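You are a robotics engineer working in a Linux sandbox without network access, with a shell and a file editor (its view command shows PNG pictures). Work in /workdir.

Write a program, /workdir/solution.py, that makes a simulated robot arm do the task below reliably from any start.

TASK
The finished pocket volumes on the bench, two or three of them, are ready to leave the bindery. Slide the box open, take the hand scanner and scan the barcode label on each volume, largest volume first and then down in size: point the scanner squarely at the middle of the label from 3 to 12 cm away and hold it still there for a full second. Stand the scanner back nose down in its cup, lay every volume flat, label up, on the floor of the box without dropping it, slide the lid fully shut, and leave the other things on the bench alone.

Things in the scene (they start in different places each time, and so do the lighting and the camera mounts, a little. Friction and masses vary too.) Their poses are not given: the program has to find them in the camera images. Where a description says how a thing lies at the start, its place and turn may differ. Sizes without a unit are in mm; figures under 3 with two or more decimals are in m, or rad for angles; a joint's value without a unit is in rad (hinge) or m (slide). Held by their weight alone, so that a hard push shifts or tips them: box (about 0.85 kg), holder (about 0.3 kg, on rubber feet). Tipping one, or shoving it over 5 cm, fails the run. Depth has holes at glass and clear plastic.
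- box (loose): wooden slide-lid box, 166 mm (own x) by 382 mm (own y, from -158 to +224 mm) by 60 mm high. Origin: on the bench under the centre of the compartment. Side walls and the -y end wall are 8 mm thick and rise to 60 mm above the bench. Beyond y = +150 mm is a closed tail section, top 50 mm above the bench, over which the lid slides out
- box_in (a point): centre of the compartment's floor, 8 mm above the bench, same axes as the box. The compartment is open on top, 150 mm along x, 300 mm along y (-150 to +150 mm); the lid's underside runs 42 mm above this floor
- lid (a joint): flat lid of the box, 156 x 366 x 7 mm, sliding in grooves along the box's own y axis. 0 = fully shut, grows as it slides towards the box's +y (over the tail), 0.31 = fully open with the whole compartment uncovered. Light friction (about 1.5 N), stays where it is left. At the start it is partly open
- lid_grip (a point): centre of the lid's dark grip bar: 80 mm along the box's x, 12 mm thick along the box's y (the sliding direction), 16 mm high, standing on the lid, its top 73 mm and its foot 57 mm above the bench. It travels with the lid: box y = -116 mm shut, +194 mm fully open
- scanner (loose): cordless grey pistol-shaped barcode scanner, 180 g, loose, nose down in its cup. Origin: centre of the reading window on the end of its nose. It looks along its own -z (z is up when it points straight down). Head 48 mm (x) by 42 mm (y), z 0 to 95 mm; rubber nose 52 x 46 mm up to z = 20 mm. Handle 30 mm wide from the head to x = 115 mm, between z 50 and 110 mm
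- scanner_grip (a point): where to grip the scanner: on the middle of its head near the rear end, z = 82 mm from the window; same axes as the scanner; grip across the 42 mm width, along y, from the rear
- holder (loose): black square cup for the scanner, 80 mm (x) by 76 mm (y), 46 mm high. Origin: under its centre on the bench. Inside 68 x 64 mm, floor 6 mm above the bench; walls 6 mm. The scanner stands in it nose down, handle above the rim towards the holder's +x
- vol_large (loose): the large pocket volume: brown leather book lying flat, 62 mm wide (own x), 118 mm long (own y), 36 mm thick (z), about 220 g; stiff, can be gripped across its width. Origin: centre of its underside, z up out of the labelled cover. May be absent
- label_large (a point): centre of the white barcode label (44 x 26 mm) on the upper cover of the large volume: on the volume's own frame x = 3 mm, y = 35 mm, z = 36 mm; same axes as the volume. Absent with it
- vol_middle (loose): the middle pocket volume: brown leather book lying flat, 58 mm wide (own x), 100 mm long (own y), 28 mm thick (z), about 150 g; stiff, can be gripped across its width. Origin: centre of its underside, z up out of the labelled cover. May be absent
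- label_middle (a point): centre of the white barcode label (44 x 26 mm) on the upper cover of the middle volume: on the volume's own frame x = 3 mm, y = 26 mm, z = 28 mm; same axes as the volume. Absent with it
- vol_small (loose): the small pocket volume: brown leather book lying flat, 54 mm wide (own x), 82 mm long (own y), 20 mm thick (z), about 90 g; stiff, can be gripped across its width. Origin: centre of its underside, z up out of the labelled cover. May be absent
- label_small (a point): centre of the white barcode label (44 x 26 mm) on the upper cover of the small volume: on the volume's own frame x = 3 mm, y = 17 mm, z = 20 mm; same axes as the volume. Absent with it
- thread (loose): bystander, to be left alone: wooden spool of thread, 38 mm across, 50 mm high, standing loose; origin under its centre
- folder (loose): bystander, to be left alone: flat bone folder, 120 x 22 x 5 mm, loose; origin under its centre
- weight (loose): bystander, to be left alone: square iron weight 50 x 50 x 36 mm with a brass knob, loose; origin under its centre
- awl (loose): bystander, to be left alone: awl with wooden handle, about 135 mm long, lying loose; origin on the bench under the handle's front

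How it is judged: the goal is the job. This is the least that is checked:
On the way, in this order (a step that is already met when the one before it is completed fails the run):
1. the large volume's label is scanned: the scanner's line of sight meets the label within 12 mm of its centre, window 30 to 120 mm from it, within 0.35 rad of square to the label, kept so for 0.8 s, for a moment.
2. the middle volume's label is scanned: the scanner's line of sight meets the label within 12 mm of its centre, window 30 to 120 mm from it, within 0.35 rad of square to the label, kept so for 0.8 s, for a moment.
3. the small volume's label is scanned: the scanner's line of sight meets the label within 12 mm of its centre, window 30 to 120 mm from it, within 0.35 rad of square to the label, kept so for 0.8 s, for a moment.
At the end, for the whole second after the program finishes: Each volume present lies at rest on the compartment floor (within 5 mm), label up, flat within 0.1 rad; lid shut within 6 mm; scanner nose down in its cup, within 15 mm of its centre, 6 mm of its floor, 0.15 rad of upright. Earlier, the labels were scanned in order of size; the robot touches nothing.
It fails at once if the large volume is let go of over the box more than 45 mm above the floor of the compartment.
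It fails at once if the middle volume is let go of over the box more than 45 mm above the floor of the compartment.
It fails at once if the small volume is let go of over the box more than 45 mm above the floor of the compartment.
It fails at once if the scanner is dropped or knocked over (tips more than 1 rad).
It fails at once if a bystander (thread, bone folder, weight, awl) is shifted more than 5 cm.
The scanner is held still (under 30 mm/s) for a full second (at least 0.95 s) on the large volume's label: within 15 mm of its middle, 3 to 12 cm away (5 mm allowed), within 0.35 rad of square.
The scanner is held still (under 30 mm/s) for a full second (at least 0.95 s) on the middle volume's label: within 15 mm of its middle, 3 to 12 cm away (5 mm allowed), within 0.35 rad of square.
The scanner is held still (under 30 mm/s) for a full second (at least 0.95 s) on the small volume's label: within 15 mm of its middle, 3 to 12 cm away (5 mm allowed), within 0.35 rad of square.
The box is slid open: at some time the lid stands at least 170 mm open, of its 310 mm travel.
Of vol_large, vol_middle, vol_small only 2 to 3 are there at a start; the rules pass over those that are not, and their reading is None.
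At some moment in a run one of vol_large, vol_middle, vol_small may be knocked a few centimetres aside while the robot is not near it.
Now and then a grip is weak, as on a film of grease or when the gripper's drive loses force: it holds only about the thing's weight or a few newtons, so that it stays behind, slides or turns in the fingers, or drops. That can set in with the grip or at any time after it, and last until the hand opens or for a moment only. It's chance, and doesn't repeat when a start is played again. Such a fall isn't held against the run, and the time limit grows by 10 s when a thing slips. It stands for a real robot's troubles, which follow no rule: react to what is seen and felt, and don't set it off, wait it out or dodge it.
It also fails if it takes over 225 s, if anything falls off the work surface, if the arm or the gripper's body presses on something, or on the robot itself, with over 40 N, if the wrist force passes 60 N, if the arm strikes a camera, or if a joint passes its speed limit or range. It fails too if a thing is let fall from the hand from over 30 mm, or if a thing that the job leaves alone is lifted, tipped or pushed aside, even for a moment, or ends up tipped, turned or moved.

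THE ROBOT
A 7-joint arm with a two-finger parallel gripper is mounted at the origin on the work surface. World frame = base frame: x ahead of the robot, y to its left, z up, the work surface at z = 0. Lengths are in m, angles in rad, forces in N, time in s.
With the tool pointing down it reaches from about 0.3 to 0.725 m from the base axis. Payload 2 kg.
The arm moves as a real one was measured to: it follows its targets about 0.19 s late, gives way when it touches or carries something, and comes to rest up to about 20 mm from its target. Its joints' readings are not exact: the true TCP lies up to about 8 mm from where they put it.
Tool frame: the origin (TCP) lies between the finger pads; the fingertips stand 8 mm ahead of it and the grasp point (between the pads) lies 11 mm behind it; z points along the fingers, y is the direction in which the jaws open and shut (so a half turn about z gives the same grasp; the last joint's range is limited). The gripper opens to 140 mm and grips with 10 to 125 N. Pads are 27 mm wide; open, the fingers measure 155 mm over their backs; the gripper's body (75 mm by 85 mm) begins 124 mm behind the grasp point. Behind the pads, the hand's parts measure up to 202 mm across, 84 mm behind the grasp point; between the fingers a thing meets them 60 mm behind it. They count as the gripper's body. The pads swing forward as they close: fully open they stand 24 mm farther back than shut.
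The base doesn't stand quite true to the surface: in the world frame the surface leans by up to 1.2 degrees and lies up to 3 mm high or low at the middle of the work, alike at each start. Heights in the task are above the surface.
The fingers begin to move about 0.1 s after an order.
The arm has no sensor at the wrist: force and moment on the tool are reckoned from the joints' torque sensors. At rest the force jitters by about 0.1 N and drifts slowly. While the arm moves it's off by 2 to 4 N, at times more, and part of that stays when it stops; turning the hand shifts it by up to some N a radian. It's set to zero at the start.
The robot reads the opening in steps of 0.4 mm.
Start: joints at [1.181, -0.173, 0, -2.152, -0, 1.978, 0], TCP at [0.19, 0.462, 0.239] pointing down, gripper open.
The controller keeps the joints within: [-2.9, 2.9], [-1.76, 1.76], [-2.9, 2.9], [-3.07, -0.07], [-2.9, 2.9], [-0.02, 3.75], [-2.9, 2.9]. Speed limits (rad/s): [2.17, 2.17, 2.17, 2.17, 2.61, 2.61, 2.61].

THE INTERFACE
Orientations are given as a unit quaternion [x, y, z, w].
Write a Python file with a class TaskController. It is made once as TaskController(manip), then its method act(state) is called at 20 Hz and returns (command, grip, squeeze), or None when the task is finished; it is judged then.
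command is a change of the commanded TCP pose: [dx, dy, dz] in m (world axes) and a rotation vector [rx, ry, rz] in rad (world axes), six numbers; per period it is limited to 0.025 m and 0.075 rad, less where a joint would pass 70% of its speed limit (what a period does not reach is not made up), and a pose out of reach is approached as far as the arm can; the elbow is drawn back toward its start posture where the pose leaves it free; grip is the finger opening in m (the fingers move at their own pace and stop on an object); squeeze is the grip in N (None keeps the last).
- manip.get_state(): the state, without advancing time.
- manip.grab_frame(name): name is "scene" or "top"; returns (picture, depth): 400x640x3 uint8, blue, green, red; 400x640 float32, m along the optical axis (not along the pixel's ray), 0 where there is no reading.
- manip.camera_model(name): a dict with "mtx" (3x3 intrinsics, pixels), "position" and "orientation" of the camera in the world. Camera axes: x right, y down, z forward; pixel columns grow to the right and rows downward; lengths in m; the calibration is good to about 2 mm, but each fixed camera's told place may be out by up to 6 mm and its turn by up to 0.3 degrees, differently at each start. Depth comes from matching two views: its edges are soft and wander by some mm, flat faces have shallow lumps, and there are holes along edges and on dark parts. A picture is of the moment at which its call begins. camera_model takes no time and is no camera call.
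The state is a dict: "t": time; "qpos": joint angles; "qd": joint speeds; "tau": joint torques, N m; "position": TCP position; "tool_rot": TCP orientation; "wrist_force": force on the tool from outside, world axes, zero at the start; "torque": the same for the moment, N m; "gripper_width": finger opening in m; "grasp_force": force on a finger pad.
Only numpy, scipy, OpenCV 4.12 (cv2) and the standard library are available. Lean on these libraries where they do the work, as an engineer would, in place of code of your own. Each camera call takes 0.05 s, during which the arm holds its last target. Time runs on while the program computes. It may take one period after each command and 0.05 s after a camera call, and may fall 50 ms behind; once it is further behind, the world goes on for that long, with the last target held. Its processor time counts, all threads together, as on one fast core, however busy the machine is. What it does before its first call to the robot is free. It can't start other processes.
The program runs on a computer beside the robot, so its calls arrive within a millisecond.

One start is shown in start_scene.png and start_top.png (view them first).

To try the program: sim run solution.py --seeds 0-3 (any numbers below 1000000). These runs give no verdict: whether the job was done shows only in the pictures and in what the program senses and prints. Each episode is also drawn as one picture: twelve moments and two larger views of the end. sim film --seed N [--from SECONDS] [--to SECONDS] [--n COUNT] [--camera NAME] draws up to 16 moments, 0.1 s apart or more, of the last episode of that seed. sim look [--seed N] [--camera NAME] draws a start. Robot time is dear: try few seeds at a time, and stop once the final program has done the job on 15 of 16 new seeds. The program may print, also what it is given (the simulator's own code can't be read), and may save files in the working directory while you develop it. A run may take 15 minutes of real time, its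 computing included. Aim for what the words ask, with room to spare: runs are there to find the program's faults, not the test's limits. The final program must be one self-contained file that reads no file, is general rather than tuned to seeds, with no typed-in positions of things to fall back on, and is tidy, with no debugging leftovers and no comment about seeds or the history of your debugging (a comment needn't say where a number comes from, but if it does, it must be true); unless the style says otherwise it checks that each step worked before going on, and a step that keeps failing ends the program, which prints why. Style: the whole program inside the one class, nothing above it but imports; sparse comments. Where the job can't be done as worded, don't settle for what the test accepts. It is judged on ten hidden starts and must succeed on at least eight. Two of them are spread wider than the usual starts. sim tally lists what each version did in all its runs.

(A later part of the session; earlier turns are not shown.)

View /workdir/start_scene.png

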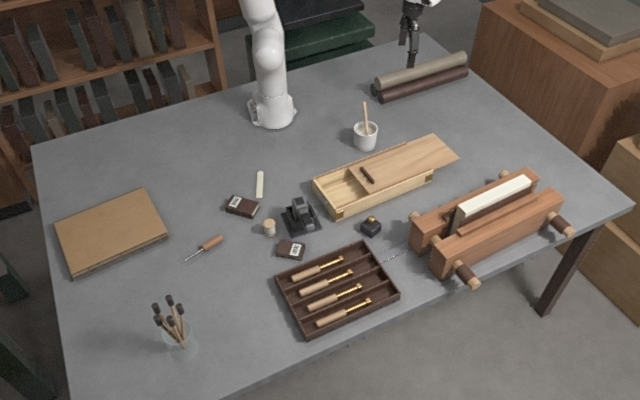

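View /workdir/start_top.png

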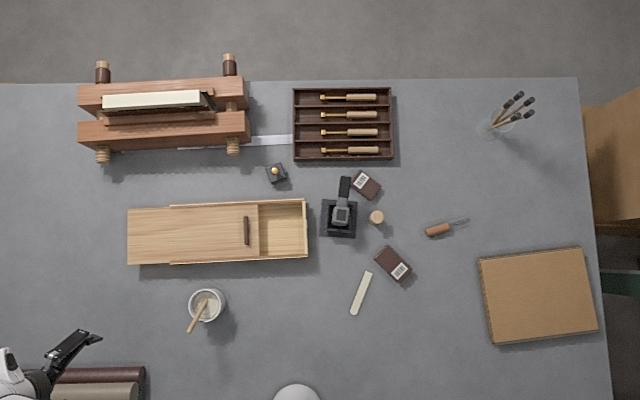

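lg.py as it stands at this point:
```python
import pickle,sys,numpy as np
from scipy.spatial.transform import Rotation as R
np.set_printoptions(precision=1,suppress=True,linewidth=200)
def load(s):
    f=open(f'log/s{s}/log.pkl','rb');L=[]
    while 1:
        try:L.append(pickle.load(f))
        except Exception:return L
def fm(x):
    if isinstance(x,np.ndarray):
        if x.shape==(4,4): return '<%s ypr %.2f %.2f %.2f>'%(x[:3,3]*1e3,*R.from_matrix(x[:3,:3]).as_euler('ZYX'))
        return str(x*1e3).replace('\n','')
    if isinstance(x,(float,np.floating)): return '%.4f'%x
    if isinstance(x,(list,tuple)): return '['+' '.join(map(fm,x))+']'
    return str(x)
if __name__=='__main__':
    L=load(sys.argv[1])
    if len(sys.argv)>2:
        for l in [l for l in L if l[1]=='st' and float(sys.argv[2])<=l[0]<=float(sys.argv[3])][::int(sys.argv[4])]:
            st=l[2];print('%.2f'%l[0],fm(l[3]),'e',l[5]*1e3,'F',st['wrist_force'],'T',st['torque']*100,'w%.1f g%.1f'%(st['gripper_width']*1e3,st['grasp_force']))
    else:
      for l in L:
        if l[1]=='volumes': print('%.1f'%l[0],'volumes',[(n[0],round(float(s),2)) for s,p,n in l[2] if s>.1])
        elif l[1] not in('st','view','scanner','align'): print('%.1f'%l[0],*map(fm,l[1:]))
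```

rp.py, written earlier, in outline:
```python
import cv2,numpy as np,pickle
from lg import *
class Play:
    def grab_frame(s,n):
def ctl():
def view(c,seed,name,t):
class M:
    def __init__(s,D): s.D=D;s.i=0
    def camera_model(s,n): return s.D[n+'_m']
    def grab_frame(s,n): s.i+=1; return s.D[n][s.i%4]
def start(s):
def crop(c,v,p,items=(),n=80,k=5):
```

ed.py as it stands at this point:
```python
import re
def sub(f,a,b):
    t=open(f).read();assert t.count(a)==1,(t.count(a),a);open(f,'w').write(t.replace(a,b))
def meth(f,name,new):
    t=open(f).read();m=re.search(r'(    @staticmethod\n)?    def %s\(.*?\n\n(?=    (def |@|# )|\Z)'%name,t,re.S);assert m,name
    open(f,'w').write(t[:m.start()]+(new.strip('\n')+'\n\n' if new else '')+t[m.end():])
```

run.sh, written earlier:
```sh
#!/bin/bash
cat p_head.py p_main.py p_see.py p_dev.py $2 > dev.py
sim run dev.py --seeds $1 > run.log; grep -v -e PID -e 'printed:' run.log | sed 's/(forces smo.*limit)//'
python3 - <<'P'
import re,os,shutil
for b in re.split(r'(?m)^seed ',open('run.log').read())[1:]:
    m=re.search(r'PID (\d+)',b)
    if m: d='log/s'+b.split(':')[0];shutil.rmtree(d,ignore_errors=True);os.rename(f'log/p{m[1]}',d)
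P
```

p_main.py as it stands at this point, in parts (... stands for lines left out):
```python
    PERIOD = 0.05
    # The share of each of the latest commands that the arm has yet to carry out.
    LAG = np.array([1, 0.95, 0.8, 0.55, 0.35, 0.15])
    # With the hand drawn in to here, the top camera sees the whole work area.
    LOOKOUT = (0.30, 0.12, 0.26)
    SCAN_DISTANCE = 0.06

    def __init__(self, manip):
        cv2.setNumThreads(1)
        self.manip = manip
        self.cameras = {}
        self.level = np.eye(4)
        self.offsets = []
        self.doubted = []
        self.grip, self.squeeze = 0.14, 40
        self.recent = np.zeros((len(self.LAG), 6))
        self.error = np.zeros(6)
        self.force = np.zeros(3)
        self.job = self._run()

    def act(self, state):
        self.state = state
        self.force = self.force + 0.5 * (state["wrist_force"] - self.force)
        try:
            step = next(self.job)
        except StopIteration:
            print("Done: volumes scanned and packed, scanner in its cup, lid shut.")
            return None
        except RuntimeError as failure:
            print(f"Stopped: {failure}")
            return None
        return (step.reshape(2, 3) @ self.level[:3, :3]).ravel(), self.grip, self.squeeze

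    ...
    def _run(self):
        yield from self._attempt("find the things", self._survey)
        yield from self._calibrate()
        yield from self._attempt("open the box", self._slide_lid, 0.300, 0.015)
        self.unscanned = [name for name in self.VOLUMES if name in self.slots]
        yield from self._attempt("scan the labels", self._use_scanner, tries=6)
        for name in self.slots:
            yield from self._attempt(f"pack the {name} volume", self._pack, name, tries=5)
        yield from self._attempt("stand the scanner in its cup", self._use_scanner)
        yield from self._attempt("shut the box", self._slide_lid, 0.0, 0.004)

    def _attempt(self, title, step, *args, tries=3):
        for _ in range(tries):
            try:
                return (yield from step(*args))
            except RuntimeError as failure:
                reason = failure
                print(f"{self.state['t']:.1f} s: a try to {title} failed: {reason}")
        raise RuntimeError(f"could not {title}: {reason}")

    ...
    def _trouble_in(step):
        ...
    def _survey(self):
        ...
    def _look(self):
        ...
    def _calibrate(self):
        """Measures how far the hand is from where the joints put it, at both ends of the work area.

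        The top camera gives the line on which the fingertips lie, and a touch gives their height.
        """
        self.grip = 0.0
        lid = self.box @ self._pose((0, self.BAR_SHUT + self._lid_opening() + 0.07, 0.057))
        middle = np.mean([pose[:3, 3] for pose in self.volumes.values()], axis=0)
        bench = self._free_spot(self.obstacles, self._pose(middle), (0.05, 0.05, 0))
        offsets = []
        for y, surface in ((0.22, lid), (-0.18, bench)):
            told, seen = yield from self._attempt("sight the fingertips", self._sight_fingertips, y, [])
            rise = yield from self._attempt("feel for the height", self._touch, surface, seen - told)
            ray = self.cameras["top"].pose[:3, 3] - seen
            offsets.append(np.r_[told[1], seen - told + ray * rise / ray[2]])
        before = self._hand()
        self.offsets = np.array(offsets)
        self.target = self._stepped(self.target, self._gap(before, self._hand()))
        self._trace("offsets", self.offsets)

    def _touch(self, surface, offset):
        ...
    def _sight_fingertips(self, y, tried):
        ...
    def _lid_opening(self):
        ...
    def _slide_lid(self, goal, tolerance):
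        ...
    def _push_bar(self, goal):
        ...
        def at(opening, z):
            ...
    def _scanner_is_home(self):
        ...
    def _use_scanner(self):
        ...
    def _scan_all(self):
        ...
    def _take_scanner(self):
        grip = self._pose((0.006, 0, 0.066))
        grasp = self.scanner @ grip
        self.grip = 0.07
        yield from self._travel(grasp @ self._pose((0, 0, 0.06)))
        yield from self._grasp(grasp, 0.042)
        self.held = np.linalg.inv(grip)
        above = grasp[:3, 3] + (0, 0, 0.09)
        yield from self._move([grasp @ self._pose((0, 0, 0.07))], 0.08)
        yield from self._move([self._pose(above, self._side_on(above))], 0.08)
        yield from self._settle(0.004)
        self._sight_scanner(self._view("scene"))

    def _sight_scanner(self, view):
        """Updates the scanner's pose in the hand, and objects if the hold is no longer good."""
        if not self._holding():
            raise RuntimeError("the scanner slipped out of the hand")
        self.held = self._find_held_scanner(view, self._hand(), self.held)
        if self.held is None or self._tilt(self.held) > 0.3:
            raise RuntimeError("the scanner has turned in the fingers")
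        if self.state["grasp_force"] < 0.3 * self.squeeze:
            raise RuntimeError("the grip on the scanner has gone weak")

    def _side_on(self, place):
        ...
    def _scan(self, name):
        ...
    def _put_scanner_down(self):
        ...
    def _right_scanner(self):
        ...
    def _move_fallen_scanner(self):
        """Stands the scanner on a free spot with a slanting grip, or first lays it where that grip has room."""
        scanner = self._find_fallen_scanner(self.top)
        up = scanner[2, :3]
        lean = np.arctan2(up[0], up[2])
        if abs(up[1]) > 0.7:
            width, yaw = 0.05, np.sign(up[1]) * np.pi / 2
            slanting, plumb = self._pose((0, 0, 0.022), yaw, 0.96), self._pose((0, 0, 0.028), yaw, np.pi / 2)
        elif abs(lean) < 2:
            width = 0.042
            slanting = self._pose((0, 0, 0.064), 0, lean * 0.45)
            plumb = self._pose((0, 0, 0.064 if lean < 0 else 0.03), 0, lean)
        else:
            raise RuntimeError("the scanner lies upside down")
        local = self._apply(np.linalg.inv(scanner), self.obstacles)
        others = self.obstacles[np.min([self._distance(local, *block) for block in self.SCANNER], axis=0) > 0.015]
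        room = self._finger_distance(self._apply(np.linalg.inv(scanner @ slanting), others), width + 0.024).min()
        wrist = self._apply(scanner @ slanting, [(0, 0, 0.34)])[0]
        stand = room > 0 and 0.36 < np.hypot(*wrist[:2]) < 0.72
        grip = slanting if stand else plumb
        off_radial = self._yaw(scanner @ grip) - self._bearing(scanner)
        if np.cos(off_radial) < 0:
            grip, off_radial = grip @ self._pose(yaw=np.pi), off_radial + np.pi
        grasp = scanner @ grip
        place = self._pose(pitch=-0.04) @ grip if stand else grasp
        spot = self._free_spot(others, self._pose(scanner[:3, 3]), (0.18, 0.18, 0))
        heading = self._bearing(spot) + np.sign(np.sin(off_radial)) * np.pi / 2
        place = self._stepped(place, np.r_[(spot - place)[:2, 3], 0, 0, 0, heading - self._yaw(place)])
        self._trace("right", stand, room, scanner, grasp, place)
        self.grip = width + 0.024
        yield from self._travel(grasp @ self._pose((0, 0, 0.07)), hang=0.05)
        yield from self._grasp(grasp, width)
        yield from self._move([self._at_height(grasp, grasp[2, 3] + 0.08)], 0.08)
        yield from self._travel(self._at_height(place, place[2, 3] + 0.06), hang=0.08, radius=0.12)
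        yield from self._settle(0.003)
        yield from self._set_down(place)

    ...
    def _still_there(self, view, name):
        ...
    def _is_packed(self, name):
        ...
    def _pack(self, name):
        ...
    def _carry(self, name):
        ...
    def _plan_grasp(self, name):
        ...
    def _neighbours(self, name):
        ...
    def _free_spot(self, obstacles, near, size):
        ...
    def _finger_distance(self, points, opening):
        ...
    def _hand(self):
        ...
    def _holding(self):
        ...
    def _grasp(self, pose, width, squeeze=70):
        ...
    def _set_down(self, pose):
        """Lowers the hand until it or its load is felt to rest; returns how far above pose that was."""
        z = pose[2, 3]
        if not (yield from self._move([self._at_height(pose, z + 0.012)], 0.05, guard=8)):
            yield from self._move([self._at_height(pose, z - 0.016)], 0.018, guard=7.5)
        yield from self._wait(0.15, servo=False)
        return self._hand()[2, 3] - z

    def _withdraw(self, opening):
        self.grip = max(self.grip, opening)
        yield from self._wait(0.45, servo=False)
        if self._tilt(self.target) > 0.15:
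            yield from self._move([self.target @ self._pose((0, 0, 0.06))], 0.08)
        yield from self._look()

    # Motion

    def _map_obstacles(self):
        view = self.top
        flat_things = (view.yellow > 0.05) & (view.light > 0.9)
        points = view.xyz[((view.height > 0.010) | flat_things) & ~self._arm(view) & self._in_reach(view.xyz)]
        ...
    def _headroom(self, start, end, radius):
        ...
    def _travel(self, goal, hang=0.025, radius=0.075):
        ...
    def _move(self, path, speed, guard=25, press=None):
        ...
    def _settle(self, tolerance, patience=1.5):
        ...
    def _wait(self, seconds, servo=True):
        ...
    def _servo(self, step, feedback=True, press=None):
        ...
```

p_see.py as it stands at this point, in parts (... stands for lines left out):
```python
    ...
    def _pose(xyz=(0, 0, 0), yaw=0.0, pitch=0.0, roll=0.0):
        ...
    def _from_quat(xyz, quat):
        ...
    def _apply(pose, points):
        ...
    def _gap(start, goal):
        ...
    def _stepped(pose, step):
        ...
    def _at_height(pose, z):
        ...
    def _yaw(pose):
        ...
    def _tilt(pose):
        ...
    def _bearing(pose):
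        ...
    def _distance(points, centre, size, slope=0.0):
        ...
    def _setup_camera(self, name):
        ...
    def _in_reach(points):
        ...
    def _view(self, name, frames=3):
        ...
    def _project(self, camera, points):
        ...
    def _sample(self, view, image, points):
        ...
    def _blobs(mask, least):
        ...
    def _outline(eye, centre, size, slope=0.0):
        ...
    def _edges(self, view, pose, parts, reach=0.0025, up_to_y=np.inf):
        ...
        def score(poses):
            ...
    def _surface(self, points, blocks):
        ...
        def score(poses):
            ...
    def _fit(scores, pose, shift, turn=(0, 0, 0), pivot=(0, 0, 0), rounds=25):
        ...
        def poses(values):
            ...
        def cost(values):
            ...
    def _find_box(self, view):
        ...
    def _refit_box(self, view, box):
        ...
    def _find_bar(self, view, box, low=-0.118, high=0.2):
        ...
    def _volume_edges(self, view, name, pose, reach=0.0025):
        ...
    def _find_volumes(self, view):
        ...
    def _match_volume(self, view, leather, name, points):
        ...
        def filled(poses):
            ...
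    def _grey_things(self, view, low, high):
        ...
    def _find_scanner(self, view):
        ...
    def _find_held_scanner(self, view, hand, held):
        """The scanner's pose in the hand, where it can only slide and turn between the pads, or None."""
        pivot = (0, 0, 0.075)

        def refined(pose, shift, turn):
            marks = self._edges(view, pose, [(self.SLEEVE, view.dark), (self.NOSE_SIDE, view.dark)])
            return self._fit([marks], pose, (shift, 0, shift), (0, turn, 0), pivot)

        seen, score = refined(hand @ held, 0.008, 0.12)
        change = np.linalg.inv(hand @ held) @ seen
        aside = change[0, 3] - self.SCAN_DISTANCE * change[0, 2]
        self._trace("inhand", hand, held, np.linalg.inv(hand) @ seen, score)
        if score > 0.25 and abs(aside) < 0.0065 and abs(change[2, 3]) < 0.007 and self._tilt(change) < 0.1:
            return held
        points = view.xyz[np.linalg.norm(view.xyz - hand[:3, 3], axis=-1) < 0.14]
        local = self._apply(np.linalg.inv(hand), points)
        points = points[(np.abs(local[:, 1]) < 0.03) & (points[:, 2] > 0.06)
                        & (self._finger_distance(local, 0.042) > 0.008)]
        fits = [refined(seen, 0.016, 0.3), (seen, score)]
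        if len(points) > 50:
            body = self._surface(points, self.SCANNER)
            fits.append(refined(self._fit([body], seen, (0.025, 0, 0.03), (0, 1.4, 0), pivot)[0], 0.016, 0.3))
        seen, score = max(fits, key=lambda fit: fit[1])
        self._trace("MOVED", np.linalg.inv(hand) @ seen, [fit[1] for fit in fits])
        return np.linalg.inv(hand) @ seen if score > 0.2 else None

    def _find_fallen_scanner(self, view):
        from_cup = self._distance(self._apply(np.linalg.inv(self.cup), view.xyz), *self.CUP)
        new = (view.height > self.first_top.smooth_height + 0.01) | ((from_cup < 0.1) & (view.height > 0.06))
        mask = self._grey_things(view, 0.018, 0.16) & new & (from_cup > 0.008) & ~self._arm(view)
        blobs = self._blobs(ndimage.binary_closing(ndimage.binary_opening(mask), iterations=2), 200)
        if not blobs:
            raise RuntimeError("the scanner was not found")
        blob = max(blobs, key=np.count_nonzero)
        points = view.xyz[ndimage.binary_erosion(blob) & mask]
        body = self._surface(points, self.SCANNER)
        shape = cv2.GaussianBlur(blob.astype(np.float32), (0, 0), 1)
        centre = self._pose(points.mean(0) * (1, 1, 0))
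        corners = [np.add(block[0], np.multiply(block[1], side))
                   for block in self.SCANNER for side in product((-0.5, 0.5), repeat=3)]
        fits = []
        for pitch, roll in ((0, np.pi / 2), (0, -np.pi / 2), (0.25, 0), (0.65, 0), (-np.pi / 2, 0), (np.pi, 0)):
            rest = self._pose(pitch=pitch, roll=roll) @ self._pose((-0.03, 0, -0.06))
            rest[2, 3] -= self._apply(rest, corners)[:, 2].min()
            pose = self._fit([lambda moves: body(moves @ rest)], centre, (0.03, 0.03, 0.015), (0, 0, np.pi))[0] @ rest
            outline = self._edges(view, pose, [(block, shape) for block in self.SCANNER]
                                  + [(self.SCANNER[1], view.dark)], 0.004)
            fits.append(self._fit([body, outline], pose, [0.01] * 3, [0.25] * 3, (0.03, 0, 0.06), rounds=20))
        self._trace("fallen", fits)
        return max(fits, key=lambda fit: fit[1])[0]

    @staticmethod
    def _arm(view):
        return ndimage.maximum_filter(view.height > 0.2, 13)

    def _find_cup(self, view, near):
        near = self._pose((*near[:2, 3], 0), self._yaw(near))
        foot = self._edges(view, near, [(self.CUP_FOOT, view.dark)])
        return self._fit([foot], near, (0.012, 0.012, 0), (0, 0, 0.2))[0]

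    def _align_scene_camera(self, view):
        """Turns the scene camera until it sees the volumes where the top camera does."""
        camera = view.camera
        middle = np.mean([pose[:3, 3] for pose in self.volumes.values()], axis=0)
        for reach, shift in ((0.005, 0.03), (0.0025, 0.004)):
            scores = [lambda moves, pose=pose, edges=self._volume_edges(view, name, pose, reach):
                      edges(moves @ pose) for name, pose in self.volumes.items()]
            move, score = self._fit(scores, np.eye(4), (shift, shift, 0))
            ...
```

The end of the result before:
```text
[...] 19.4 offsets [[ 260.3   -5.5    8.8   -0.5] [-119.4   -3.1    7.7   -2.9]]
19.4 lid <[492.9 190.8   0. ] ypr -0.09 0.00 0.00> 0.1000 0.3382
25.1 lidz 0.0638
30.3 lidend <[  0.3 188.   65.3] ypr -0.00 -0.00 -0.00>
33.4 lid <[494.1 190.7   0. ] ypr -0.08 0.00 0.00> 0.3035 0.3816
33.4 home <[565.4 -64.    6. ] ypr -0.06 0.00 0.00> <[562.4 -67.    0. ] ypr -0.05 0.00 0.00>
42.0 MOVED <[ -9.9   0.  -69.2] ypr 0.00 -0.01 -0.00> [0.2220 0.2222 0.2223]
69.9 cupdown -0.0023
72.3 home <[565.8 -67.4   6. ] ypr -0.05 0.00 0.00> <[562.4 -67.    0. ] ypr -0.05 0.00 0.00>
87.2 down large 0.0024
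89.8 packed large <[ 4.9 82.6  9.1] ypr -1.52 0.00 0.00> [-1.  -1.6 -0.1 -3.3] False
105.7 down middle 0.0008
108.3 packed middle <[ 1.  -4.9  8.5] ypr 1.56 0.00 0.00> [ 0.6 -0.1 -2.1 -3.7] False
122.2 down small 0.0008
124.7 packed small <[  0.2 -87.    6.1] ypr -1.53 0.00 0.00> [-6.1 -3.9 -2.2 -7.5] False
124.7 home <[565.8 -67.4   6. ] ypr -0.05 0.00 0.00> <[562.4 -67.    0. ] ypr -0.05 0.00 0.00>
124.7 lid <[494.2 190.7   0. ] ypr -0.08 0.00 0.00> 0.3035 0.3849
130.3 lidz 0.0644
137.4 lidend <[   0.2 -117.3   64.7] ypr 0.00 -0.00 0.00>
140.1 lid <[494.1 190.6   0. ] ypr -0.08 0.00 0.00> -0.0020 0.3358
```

```bash
cd /workdir; python3 lg.py 10 | grep -E 'inhand|scan|there' | head -20; python3 lg.py 7 | grep -E 'inhand|scan|there|guard|grip' | head -40; cat > t6.py <<'E'
from rp import *
c=ctl();ims=[]
for s in (7,8,9,10):
    for l in [l for l in load(s) if l[1]=='inhand'][:3 if s==7 else 1]:
        v=view(c,s,'scene',l[0]);p=l[2]@l[3];ims.append(crop(c,v,c._apply(p,[(.04,0,.04)])[0],[(p,[c.SLEEVE,c.NOSE_SIDE]),(l[2]@l[4],[c.SLEEVE,c.NOSE_SIDE])]))
for s in(7,8,9):
    for l in [l for l in load(s) if l[1]=='right'][:2]:
        v=view(c,s,'top',l[0]);ims.append(crop(c,v,c._apply(l[4],[(.03,0,.06)])[0],[(l[4],c.SCANNER)]))
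for l in [l for l in load(7) if l[1]=='home'][1:8:2]:
    v=view(c,7,'top',l[0]);ims.append(crop(c,v,l[3][:3,3],[(l[3],[c.CUP_FOOT])]))
sheet(ims,4)
E
python3 t6.py
```

View /workdir/pics/g.png

```text
42.0 inhand <[571.2 -64.3 162.1] ypr 0.98 -0.00 0.00> <[ -6.   0. -66.] ypr 0.00 0.00 0.00> <[ -9.8   0.  -69.4] ypr 0.00 -0.01 -0.00> 0.2222
46.4 inhand <[ 608.6 -215.   164.3] ypr 1.11 0.00 0.00> <[ -9.9   0.  -69.2] ypr 0.00 -0.01 -0.00> <[ -7.6   0.  -71.4] ypr 0.00 -0.03 0.00> 0.3535
46.4 there large [ 0.8 -0.6 23.4] 0.2893
46.4 scan large [ -2.3  -1.1 -59.1   1. ] 0.0069
51.1 inhand <[ 471.  -403.9  156.8] ypr 1.32 0.01 -0.00> <[ -9.9   0.  -69.2] ypr 0.00 -0.01 -0.00> <[ -9.4   0.  -71.5] ypr 0.00 -0.03 -0.00> 0.3553
51.1 there middle [ 9.9  5.9 59.9] 0.0697
60.4 inhand <[ 513.1 -410.4  157.1] ypr 1.31 0.00 0.00> <[ -9.9   0.  -69.2] ypr 0.00 -0.01 -0.00> <[ -8.8   0.  -71.9] ypr 0.00 -0.04 -0.00> 0.3325
60.4 there middle [ 0.2  1.1 25.4] 0.2698
60.4 scan middle [ -0.5  -0.4 -59.9   0.5] 0.0023
64.4 inhand <[ 419.7 -208.6  148.4] ypr 1.14 0.01 -0.01> <[ -9.9   0.  -69.2] ypr 0.00 -0.01 -0.00> <[ -9.7   0.  -70.4] ypr 0.00 -0.03 -0.00> 0.2850
64.4 there small [-0.2 -0.1 -1.8] 0.2379
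64.4 scan small [  0.    2.5 -59.2   0.5] 0.0052
76.6 there large [ 0.5 -0.8 11.9] 0.2662
95.1 there middle [ 0.1  0.9 17.5] 0.2766
112.7 there small [-0.2 -0.3 19. ] 0.2527
9.8 guard [-0.1 -0.   2.4]
18.4 guard [-1.5 -0.2  3.6]
25.5 guard [-1.  -0.7  5.8]
40.6 gripped 0.0402 69.5838 [ 0.6  0.1  0.5 -1.2 -1.9 -0.3]
43.1 inhand <[ 670.9 -135.   162.5] ypr 0.98 -0.00 0.00> <[ -6.   0. -66.] ypr 0.00 0.00 0.00> <[ -9.4   0.  -69.3] ypr 0.00 -0.01 0.00> 0.1926
61.3 gripped 0.0489 69.2408 [ 1.9 -2.9 -1.6 -8.   1.4  8.7]
69.4 guard [-0.7 -2.2  7.7]
80.2 gripped 0.0398 69.5477 [-0.3 -1.1  0.6 -1.3 -2.9 -1.2]
84.4 inhand <[ 260.2 -429.1  162.2] ypr 1.32 -0.00 -0.00> <[ -6.   0. -66.] ypr 0.00 0.00 0.00> <[-13.7   0.  -74. ] ypr 0.00 0.04 0.00> 0.2401
90.0 inhand <[ 520.5 -399.7  175.4] ypr 1.27 0.01 0.00> <[-12.2   0.  -79.9] ypr -0.00 -0.01 -0.00> <[ -9.4   0.  -80.5] ypr -0.00 -0.03 0.00> 0.4089
90.0 there large [-4.7 -8.2 12. ] 0.2898
99.2 inhand <[ 517.3 -409.9  175.7] ypr 1.29 0.01 0.00> <[-12.2   0.  -79.9] ypr -0.00 -0.01 -0.00> <[ -9.4  -0.  -80.3] ypr 0.00 -0.03 0.00> 0.3994
99.2 there large [-0.8  1.3 -9.3] 0.2872
99.2 scan large [ -0.4  -0.5 -59.9   0.3] 0.0024
104.5 inhand <[483.4 -42.9 167.6] ypr 0.97 0.00 -0.00> <[-12.2   0.  -79.9] ypr -0.00 -0.01 -0.00> <[-10.7   0.  -78.5] ypr -0.00 -0.01 0.00> 0.3287
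104.5 there middle [ 2.2 -1.7 -7.4] 0.2904
104.5 scan middle [ -2.8  -0.  -59.7   0.1] 0.0066
109.3 inhand <[ 477.6 -244.6  160. ] ypr 1.15 0.01 -0.00> <[-12.2   0.  -79.9] ypr -0.00 -0.01 -0.00> <[-10.3   0.  -78.3] ypr 0.00 -0.02 -0.00> 0.3774
109.3 there small [ -0.    0.4 -36.6] 0.2946
109.3 scan small [ -0.2   0.7 -60.3   0.2] 0.0019
114.9 guard [-2.8  2.   7.8]
126.0 gripped 0.0516 61.9025 [ 1.4 -5.3  8.6 -8.8 -7.7 -7.6]
127.2 gripped 0.0394 75.4191 [  3.2  -8.9   6.4 -16.9 -13.5  -5.3]
134.0 guard [-1.4  1.3  8.1]
143.4 gripped 0.0398 69.1841 [-0.5 -0.5  0.  -0.2 -1.9 -1.1]
145.2 inhand <[ 273.7 -419.9  163.6] ypr 1.31 0.00 -0.00> <[ -6.   0. -66.] ypr 0.00 0.00 0.00> <[ -5.6  -0.  -73.6] ypr 0.00 -0.00 -0.00> 0.3397
150.0 guard [-3.1  1.2  8.5]
155.4 guard [-5.1  1.3 13.5]
161.8 gripped 0.0398 68.9572 [ 0.8 -0.3 -0.4 -4.8 -0.9  4. ]
163.6 inhand <[398.9  33.1 162.5] ypr 0.94 0.00 -0.00> <[ -6.   0. -66.] ypr 0.00 0.00 0.00> <[ -5.1  -0.  -71.8] ypr 0.00 -0.00 -0.00> 0.2678
168.2 guard [-2.  -0.7  9.5]
174.2 guard [-0.6  2.5  9.1]
183.8 gripped 0.0398 69.3737 [ 0.2  0.1 -0.2  1.5 -4.2 -1.4]
185.9 inhand <[ 303.3 -431.7  164.2] ypr 1.32 0.00 -0.00> <[ -6.   0. -66.] ypr 0.00 0.00 0.00> <[ -9.1   0.  -74. ] ypr 0.00 0.01 0.00> 0.3341
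190.7 guard [-0.9 -0.7  8.8]
196.0 guard [-4.5  1.1 14.3]
202.5 gripped 0.0398 69.0268 [ 0.7 -0.4 -0.3 -5.4 -0.7  4.5]
204.3 inhand <[391.7  30.7 162.6] ypr 0.94 0.00 -0.00> <[ -6.   0. -66.] ypr 0.00 0.00 0.00> <[ -4.7   0.  -71.5] ypr -0.00 -0.01 0.00> 0.2789
208.9 guard [-1.4 -0.2  8.3]
215.0 guard [-2.6  3.1  8.4]
```

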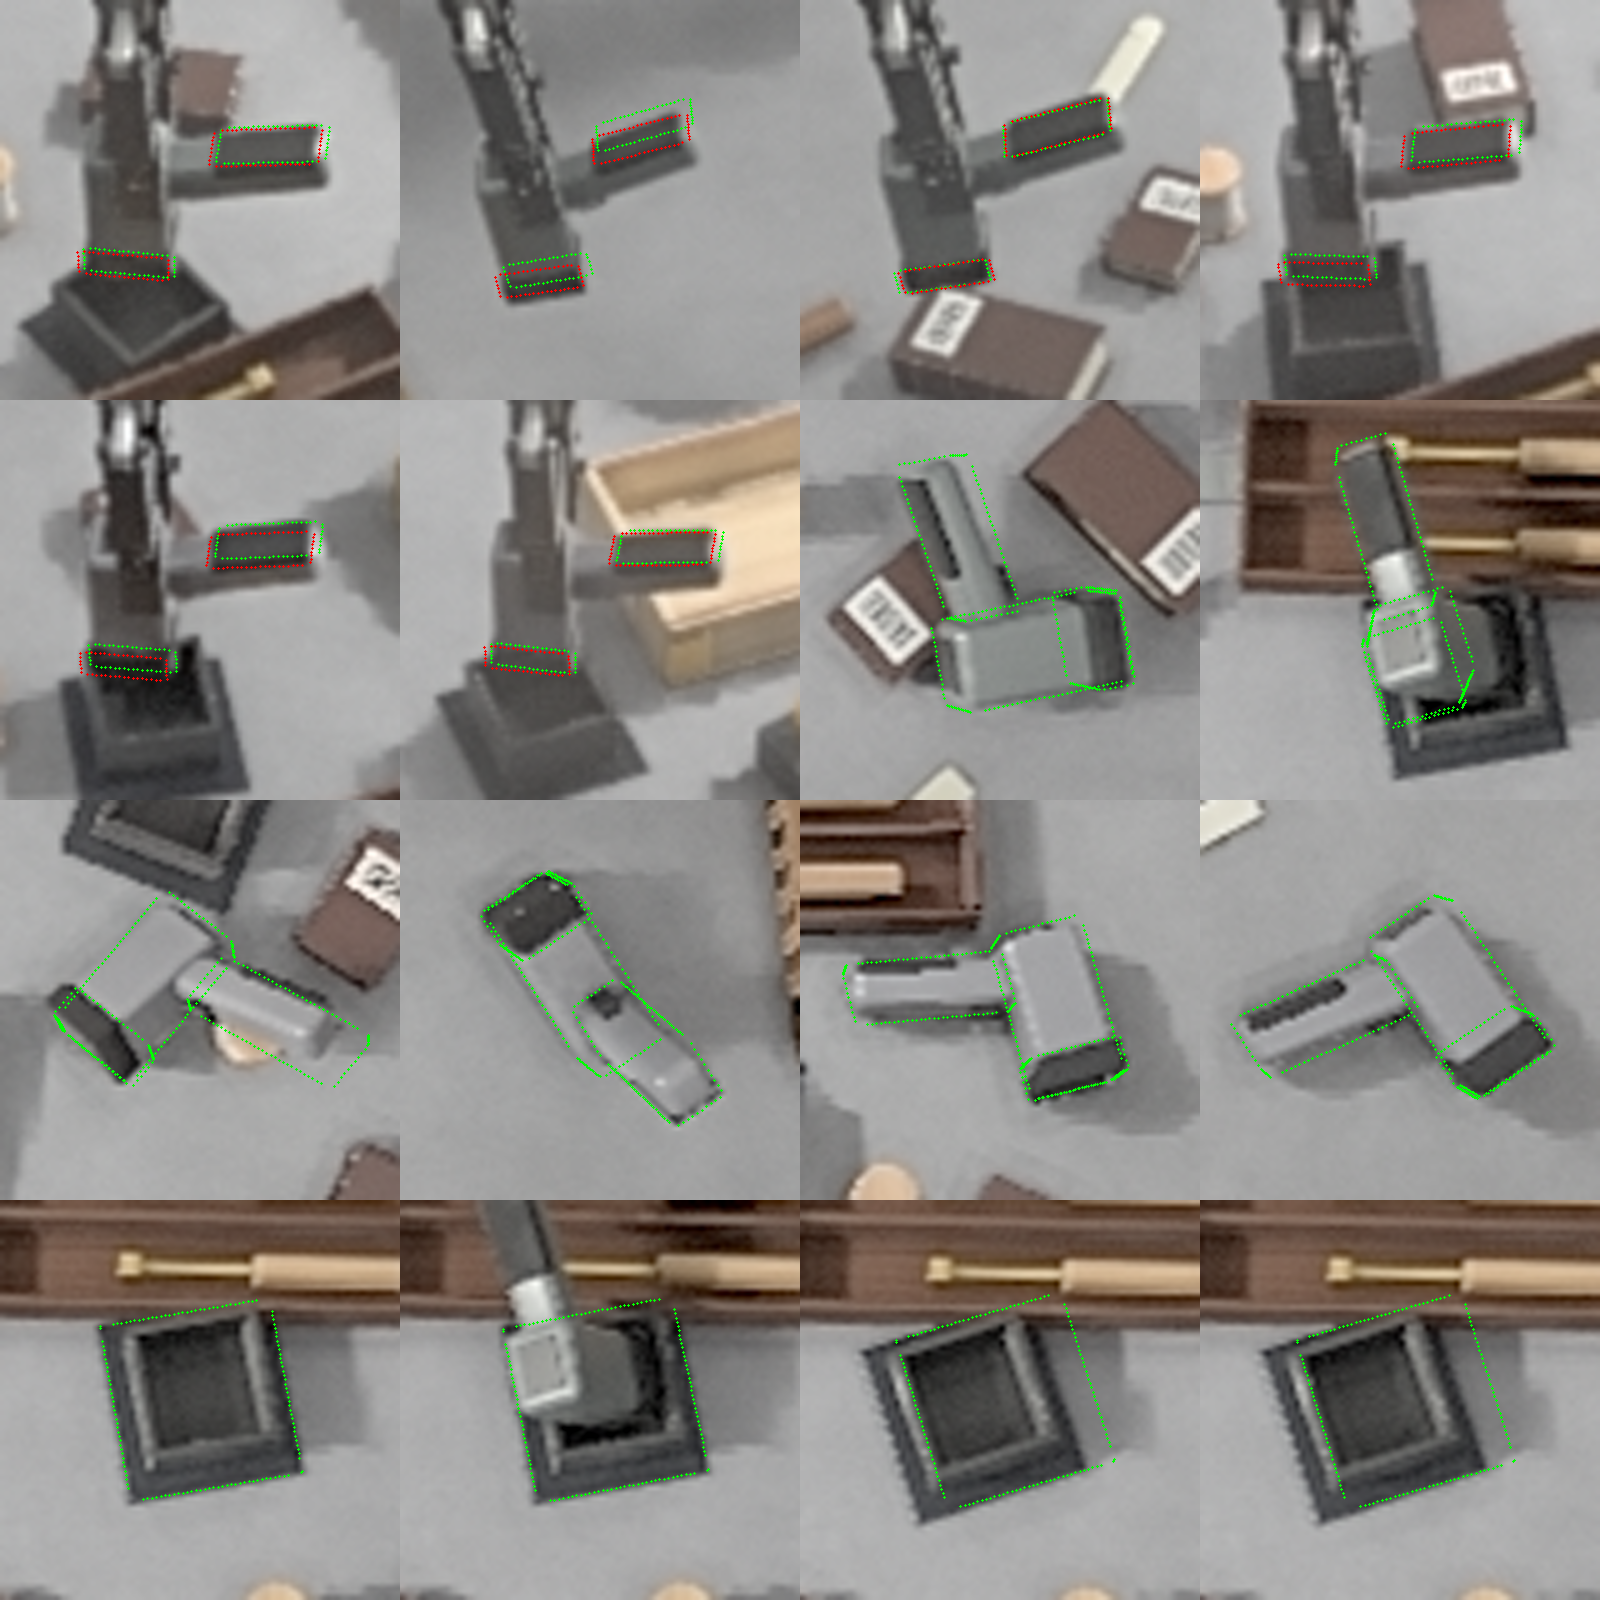

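```bash
cd /workdir; python3 - <<'E'
from ed import *
meth('p_main.py','_withdraw','''
    def _withdraw(self, opening):
        self.grip = max(self.grip, opening)
        yield from self._wait(0.4, servo=False)
        if self.target[2, 3] < 0.15:
            yield from self._move([self.target @ self._pose((0, 0, 0.06))], 0.1)
        yield from self._look()
''')
sub('p_main.py','''        above = grasp[:3, 3] + (0, 0, 0.09)
        yield from self._move([grasp @ self._pose((0, 0, 0.07))], 0.08)
        yield from self._move([self._pose(above, self._side_on(above))], 0.08)
        yield from self._settle(0.004)
        self._sight_scanner(self._view("scene"))
''','''        yield from self._move([grasp @ self._pose((0, 0, 0.075))], 0.08)
        if not self._holding():
            raise RuntimeError("the scanner stayed behind")
''')
sub('p_main.py','''        grasp = self.scanner @ grip
        self.grip = 0.07''','''        in_cup = np.linalg.norm((self.scanner - self.cup)[:2, 3]) < 0.04
        grasp = self._at_height(self.scanner, self.CUP_FLOOR * in_cup) @ grip
        self.grip = 0.07''')
sub('p_main.py','''            offsets.append(np.r_[told[1], seen - told + ray * rise / ray[2]])
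''','''            self.scene_bias = -ray * rise / ray[2]
            offsets.append(np.r_[told[1], seen - self.scene_bias - told])
''')
sub('p_main.py','self._find_held_scanner(view, self._hand(), self.held)','self._find_held_scanner(view, self._pose(self.scene_bias) @ self._hand(), self.held)')
sub('p_see.py','if score > 0.25 and abs(aside)','if score > 0.18 and abs(aside)')
sub('p_see.py','''        seen, score = max(fits, key=lambda fit: fit[1])
''','''        seen, score = max(fits, key=lambda fit: fit[1] + 0.04 * (fit[0] is seen))
''')
meth('p_see.py','_find_cup','''
    def _find_cup(self, view, near):
        cup = self._pose((*near[:2, 3], 0), self._yaw(near))
        foot, walls = (self.CUP_FOOT, view.dark), (self.CUP, 20 * np.minimum(view.smooth_height, 0.03))
        for parts, reach, shift in (([foot, walls], 0.006, 0.035), ([foot], 0.0025, 0.005)):
            cup = self._fit([self._edges(view, cup, parts, reach)], cup, (shift, shift, 0), (0, 0, 12 * shift))[0]
        return cup
''')
sub('p_see.py','(0.25, 0), (0.65, 0)','(0, 0), (0.65, 0)')
sub('p_see.py','[0.01] * 3, [0.25] * 3, (0.03, 0, 0.06), rounds=20','[0.015] * 3, [0.5] * 3, (0.03, 0, 0.06), rounds=35')
sub('p_main.py','''        local = self._apply(np.linalg.inv(scanner), self.obstacles)
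        others = self.obstacles[np.min([self._distance(local, *block) for block in self.SCANNER], axis=0) > 0.015]
''','''        # Soft depth edges smear the scanner's own points along the lines of sight.
        sight = self.cameras["top"].pose[:3, 3] - scanner[:3, 3]
        smear = self.obstacles + np.linspace(0, 0.1, 7)[:, None, None] * sight
        smear = self._apply(np.linalg.inv(scanner), smear)
        others = self.obstacles[np.min([self._distance(smear, *block) for block in self.SCANNER], (0, 1)) > 0.014]
''')
sub('p_main.py','''            path = []
''','''            path = []
        elif abs(self._yaw(goal) - self._yaw(start)) > 2.6:
            # The shorter way round might run into the last joint's limit.
            middle = self._pose((start + goal)[:3, 3] / 2, (self._yaw(goal) + self._yaw(start)) / 2)
            path.insert(int(start[2, 3] < z), self._at_height(middle, max(z, middle[2, 3])))
''')
sub('p_main.py','''    def __init__(self, manip):''','''    class GiveUp(Exception):
        """A step has failed too often. A single failed try is a RuntimeError."""

    def __init__(self, manip):''')
sub('p_main.py','raise RuntimeError(f"could not','raise self.GiveUp(f"could not')
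sub('p_main.py','''        except RuntimeError as failure:
            print(f"Stopped''','''        except self.GiveUp as failure:
            print(f"Stopped''')
sub('p_main.py','self._use_scanner, tries=6','self._use_scanner, tries=4')
sub('p_main.py','name, tries=5','name, tries=4')
E
cat > t7.py <<'E'
from rp import *
import time
for s in range(16):
    c=start(s);print(s,fm(np.linalg.inv(c.cup)@c.scanner))
c=ctl();ims=[]
for l in [l for l in load(7) if l[1]=='home'][1:8:2]:
    v=view(c,7,'top',l[0]);ims.append(crop(c,v,l[3][:3,3],[(c._find_cup(v,l[3]),[c.CUP_FOOT])]))
for s in(7,8):
    c.first_top=view(c,s,'top',0);c.cup=[l for l in load(s) if l[1]=='home'][1][3]
    for l in [l for l in load(s) if l[1]=='right'][:2]:
        v=view(c,s,'top',l[0]);t=time.time();p=c._find_fallen_scanner(v);print(time.time()-t,fm(p));ims.append(crop(c,v,c._apply(l[4],[(.03,0,.06)])[0],[(p,c.SCANNER)]))
sheet(ims,4)
E
python3 t7.py; sed -i 's/^MODES=.*/MODES={-216:(5,.5,.05),-129:(9,.5,.05),-136:(4.5,.5,.05)}/' x2.py
./run.sh 7-9 x2.py;  for s in 7 8 9; do python3 lg.py $s | grep -E 'down|right|MOVED|home|packed|inhand'; done
```

View /workdir/pics/g.png

```text
0 <[2.2 3.  6. ] ypr -0.01 0.00 0.00>
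1 <[-1.6  1.6  6. ] ypr -0.01 0.00 0.00>
2 <[0.4 1.6 6. ] ypr -0.03 0.00 0.00>
3 <[-3.1  0.9  6. ] ypr -0.02 0.00 0.00>
4 <[-0.1  4.   6. ] ypr -0.02 0.00 0.00>
5 <[2.3 2.  6. ] ypr -0.03 0.00 0.00>
6 <[-2.2 -2.7  6. ] ypr -0.06 0.00 0.00>
7 <[ 0.2 -0.5  6. ] ypr -0.04 0.00 0.00>
8 <[-0.8 -1.3  6. ] ypr -0.05 0.00 0.00>
9 <[-0.6  0.5  6. ] ypr -0.04 0.00 0.00>
10 <[2.8 3.1 6. ] ypr -0.01 0.00 0.00>
11 <[-0.7  0.9  6. ] ypr 0.03 0.00 0.00>
12 <[ 3.1 -2.7  6. ] ypr 0.04 0.00 0.00>
13 <[-2.6 -1.8  6. ] ypr 0.01 0.00 0.00>
14 <[-0.3  2.7  6. ] ypr -0.02 0.00 0.00>
15 <[1.5 2.4 6. ] ypr -0.00 0.00 0.00>
2.0305418968200684 <[ 467.2 -380.9   26.3] ypr 0.21 -0.17 -1.43>
1.998542070388794 <[ 673.2 -101.9    5.5] ypr 0.31 -0.09 0.03>
1.972416877746582 <[ 493.  -168.5   33.3] ypr -2.30 -0.51 -1.53>
1.9327077865600586 <[ 256.8 -401.9   23.8] ypr 2.44 -1.55 -1.85>
seed 7: ran (203.12 s, 9.12 s of it while the program computed)
  peaks : {'wrist_N': 12.27, 'joint_speed': 0.7}
    inject (4.5, 0.5, 0.05) 40.825
    49.8 s: a try to scan the labels failed: the scanner slipped out of the hand
    70.1 s: a try to stand the scanner up failed: it is not on its nose yet
    Done: volumes scanned and packed, scanner in its cup, lid shut.
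seed 8: ran (200.48 s, 9.48 s of it while the program computed)
  peaks : {'wrist_N': 15.12, 'joint_speed': 0.71}
    inject (5, 0.5, 0.05) 39.05
    47.6 s: a try to scan the labels failed: the scanner slipped out of the hand
    66.0 s: a try to stand the scanner up failed: it is not on its nose yet
    Done: volumes scanned and packed, scanner in its cup, lid shut.
seed 9: ran (178.84 s, 6.19 s of it while the program computed)
  peaks : {'wrist_N': 13.4, 'joint_speed': 0.71}
    inject (9, 0.5, 0.05) 39.375
    54.8 s: a try to scan the labels failed: the scanner slipped out of the hand
    74.9 s: a try to stand the scanner up failed: it is not on its nose yet
    Done: volumes scanned and packed, scanner in its cup, lid shut.
seed 7 drawn, picture: /workdir/pics/film_39_7.png
seed 8 drawn, picture: /workdir/pics/film_39_8.png
seed 9 drawn, picture: /workdir/pics/film_39_9.png
3 run
35.0 home <[ 664.2 -136.6    6. ] ypr 0.16 0.00 0.00> <[ 664.  -136.3    0. ] ypr 0.20 0.00 0.00>
49.8 home None <[ 664.3 -136.3    0. ] ypr 0.20 0.00 0.00>
49.8 right False 0.0245 <[ 624.8 -422.5   20.3] ypr 1.67 -0.00 1.58> <[ 652.6 -419.7   20. ] ypr 0.10 0.01 0.00> <[ 244.8 -412.5   20. ] ypr 0.54 0.01 0.00>
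70.1 right True 0.0775 <[ 219.9 -436.9   25.5] ypr 2.10 -0.00 1.64> <[ 238.9 -425.8   23.9] ypr -2.61 -0.68 -0.00> <[ 219.9 -416.9   22. ] ypr -2.71 0.96 -0.07>
104.2 inhand <[ 519.3 -406.1  157.7] ypr 1.28 -0.00 -0.00> <[ -6.   0. -66.] ypr 0.00 0.00 0.00> <[  2.1   0.  -64.6] ypr -0.00 -0.02 0.00> 0.3850
104.2 MOVED <[  2.1   0.  -64.6] ypr -0.00 -0.02 0.00> [0.3851 0.3850 0.3843]
106.8 inhand <[ 518.  -412.9  154.8] ypr 1.28 0.02 -0.00> <[  2.1   0.  -64.6] ypr -0.00 -0.02 0.00> <[  2.4   0.  -64.1] ypr 0.00 -0.02 -0.00> 0.3871
111.8 inhand <[524.1 -33.  147.9] ypr 0.94 0.02 -0.00> <[  2.1   0.  -64.6] ypr -0.00 -0.02 0.00> <[ -0.5   0.  -61.8] ypr -0.00 -0.00 -0.00> 0.2617
118.2 inhand <[474.8 -58.2 148.2] ypr 0.98 0.03 -0.00> <[  2.1   0.  -64.6] ypr -0.00 -0.02 0.00> <[  0.8   0.  -61.7] ypr -0.00 -0.01 -0.00> 0.2949
122.7 inhand <[ 470.9 -257.9  140. ] ypr 1.15 0.02 0.00> <[  2.1   0.  -64.6] ypr -0.00 -0.02 0.00> <[  2.    0.  -62.5] ypr -0.00 -0.02 0.00> 0.3304
128.2 cupdown 0.0003
131.5 home <[ 666.7 -133.5    6. ] ypr 0.20 0.00 0.00> <[ 664.3 -136.3    0. ] ypr 0.20 0.00 0.00>
147.7 down large 0.0007
151.0 packed large <[ 0.3 83.2  7.9] ypr 1.60 0.00 0.00> [-1.3 -0.5 -0.6  0.3] False
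164.7 down middle 0.0009
167.8 packed middle <[ 2.9 -2.8  6.4] ypr 1.57 0.00 0.00> [-4.3 -0.5 -2.1 -0.9] False
182.6 down small 0.0006
185.6 packed small <[ -0.6 -86.3   6.9] ypr 1.59 0.00 0.00> [-1.2  0.2 -2.5 -1.1] False
185.6 home <[ 666.7 -133.4    6. ] ypr 0.20 0.00 0.00> <[ 664.2 -136.2    0. ] ypr 0.20 0.00 0.00>
33.1 home <[ 633.4 -217.6    6. ] ypr -0.33 0.00 0.00> <[ 634.5 -216.5    0. ] ypr -0.28 0.00 0.00>
47.6 home None <[ 635.3 -216.5    0. ] ypr -0.27 0.00 0.00>
47.6 right False 0.0352 <[564.6 -75.9  20.7] ypr 1.54 0.01 1.57> <[592.6 -76.9  20.6] ypr -0.03 0.00 -0.01> <[339.6  94.1  20.6] ypr 1.84 0.00 -0.01>
66.0 right True 0.0579 <[356.2  59.9  22.8] ypr -2.89 0.04 1.56> <[350.6  81.2  22.9] ypr -1.34 -0.60 0.05> <[341.2  94.9  22. ] ypr -1.36 0.96 -0.07>
99.8 inhand <[498.4 -66.4 159.5] ypr 1.00 -0.00 -0.00> <[ -6.   0. -66.] ypr 0.00 0.00 0.00> <[ -1.1   0.  -66.7] ypr -0.00 -0.01 -0.00> 0.2947
104.3 inhand <[ 386.8 -377.9  152.4] ypr 1.29 -0.00 0.00> <[ -6.   0. -66.] ypr 0.00 0.00 0.00> <[ -1.8   0.  -67.3] ypr -0.00 -0.02 0.00> 0.3772
109.2 inhand <[ 587.  -412.4  143.3] ypr 1.30 -0.00 0.00> <[ -6.   0. -66.] ypr 0.00 0.00 0.00> <[  0.5   0.  -67.5] ypr 0.00 -0.03 -0.00> 0.3855
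109.2 MOVED <[  0.5   0.  -67.5] ypr 0.00 -0.03 -0.00> [0.3852 0.3855 0.3847]
119.0 inhand <[ 593.  -344.2  144.9] ypr 1.23 0.03 0.00> <[  0.5   0.  -67.5] ypr 0.00 -0.03 -0.00> <[  0.6   0.  -67.7] ypr 0.00 -0.03 -0.00> 0.3640
124.6 cupdown -0.0031
128.1 home <[ 638.5 -220.     6. ] ypr -0.30 0.00 0.00> <[ 634.9 -216.4    0. ] ypr -0.28 0.00 0.00>
141.3 down large 0.0005
144.6 packed large <[-0.  82.8  8.2] ypr -1.57 0.00 0.00> [-0.8 -2.3 -0.  -1.4] False
160.1 down middle 0.0013
163.2 packed middle <[ 5.6 -3.9  8.3] ypr 1.61 0.00 0.00> [-0.7 -0.5  1.2 -4.7] False
180.0 down small 0.0007
183.1 packed small <[  0.5 -87.1   8.7] ypr -1.56 0.00 0.00> [-1.4 -1.6 -2.3 -1.1] False
183.1 home <[ 638.3 -219.9    6. ] ypr -0.30 0.00 0.00> <[ 634.8 -216.5    0. ] ypr -0.28 0.00 0.00>
33.5 home <[ 595.9 -128.9    6. ] ypr -0.29 0.00 0.00> <[ 596.4 -129.4    0. ] ypr -0.25 0.00 0.00>
45.8 inhand <[427.2 -61.  150.8] ypr 1.03 0.00 -0.00> <[ -6.   0. -66.] ypr 0.00 0.00 0.00> <[ -9.1   0.  -65.7] ypr -0.00 -0.03 0.00> 0.3800
54.8 home None <[ 597.  -129.4    0. ] ypr -0.25 0.00 0.00>
54.8 right False 0.0465 <[ 627.  -354.7   20.8] ypr 1.71 0.03 1.58> <[ 654.8 -350.8   20.5] ypr 0.14 0.01 -0.03> <[ 242.  -399.7   20.5] ypr 0.54 0.01 -0.03>
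74.9 right True 0.0848 <[ 217.6 -425.8   21.6] ypr 2.09 0.01 1.58> <[ 236.7 -414.8   21.5] ypr -2.62 -0.62 0.01> <[ 217.6 -410.8   22. ] ypr -2.71 0.96 -0.07>
109.9 inhand <[ 562.9 -329.3  143.3] ypr 1.24 -0.00 0.00> <[ -6.   0. -66.] ypr 0.00 0.00 0.00> <[  1.3  -0.  -65.1] ypr 0.00 -0.03 0.00> 0.3863
109.9 MOVED <[  1.3  -0.  -65.1] ypr 0.00 -0.03 0.00> [0.3863 0.3863 0.3861]
118.5 inhand <[ 504.9 -292.2  142.3] ypr 1.21 0.03 0.00> <[  1.3  -0.  -65.1] ypr 0.00 -0.03 0.00> <[  1.6  -0.  -64. ] ypr 0.00 -0.02 -0.00> 0.3986
124.7 cupdown 0.0002
127.8 home <[ 601.1 -127.4    6. ] ypr -0.24 0.00 0.00> <[ 596.7 -129.3    0. ] ypr -0.25 0.00 0.00>
140.6 down middle 0.0005
143.9 packed middle <[-0.6 53.3 11.6] ypr 1.56 0.00 0.00> [ 1.  -0.8  0.4 -0.4] False
158.5 down small 0.0007
161.6 packed small <[ -2.1 -57.3   9.3] ypr 1.57 0.00 0.00> [-2.3 -2.3 -1.1 -0.6] False
161.6 home <[ 601.1 -127.4    6. ] ypr -0.24 0.00 0.00> <[ 596.5 -129.5    0. ] ypr -0.25 0.00 0.00>
```

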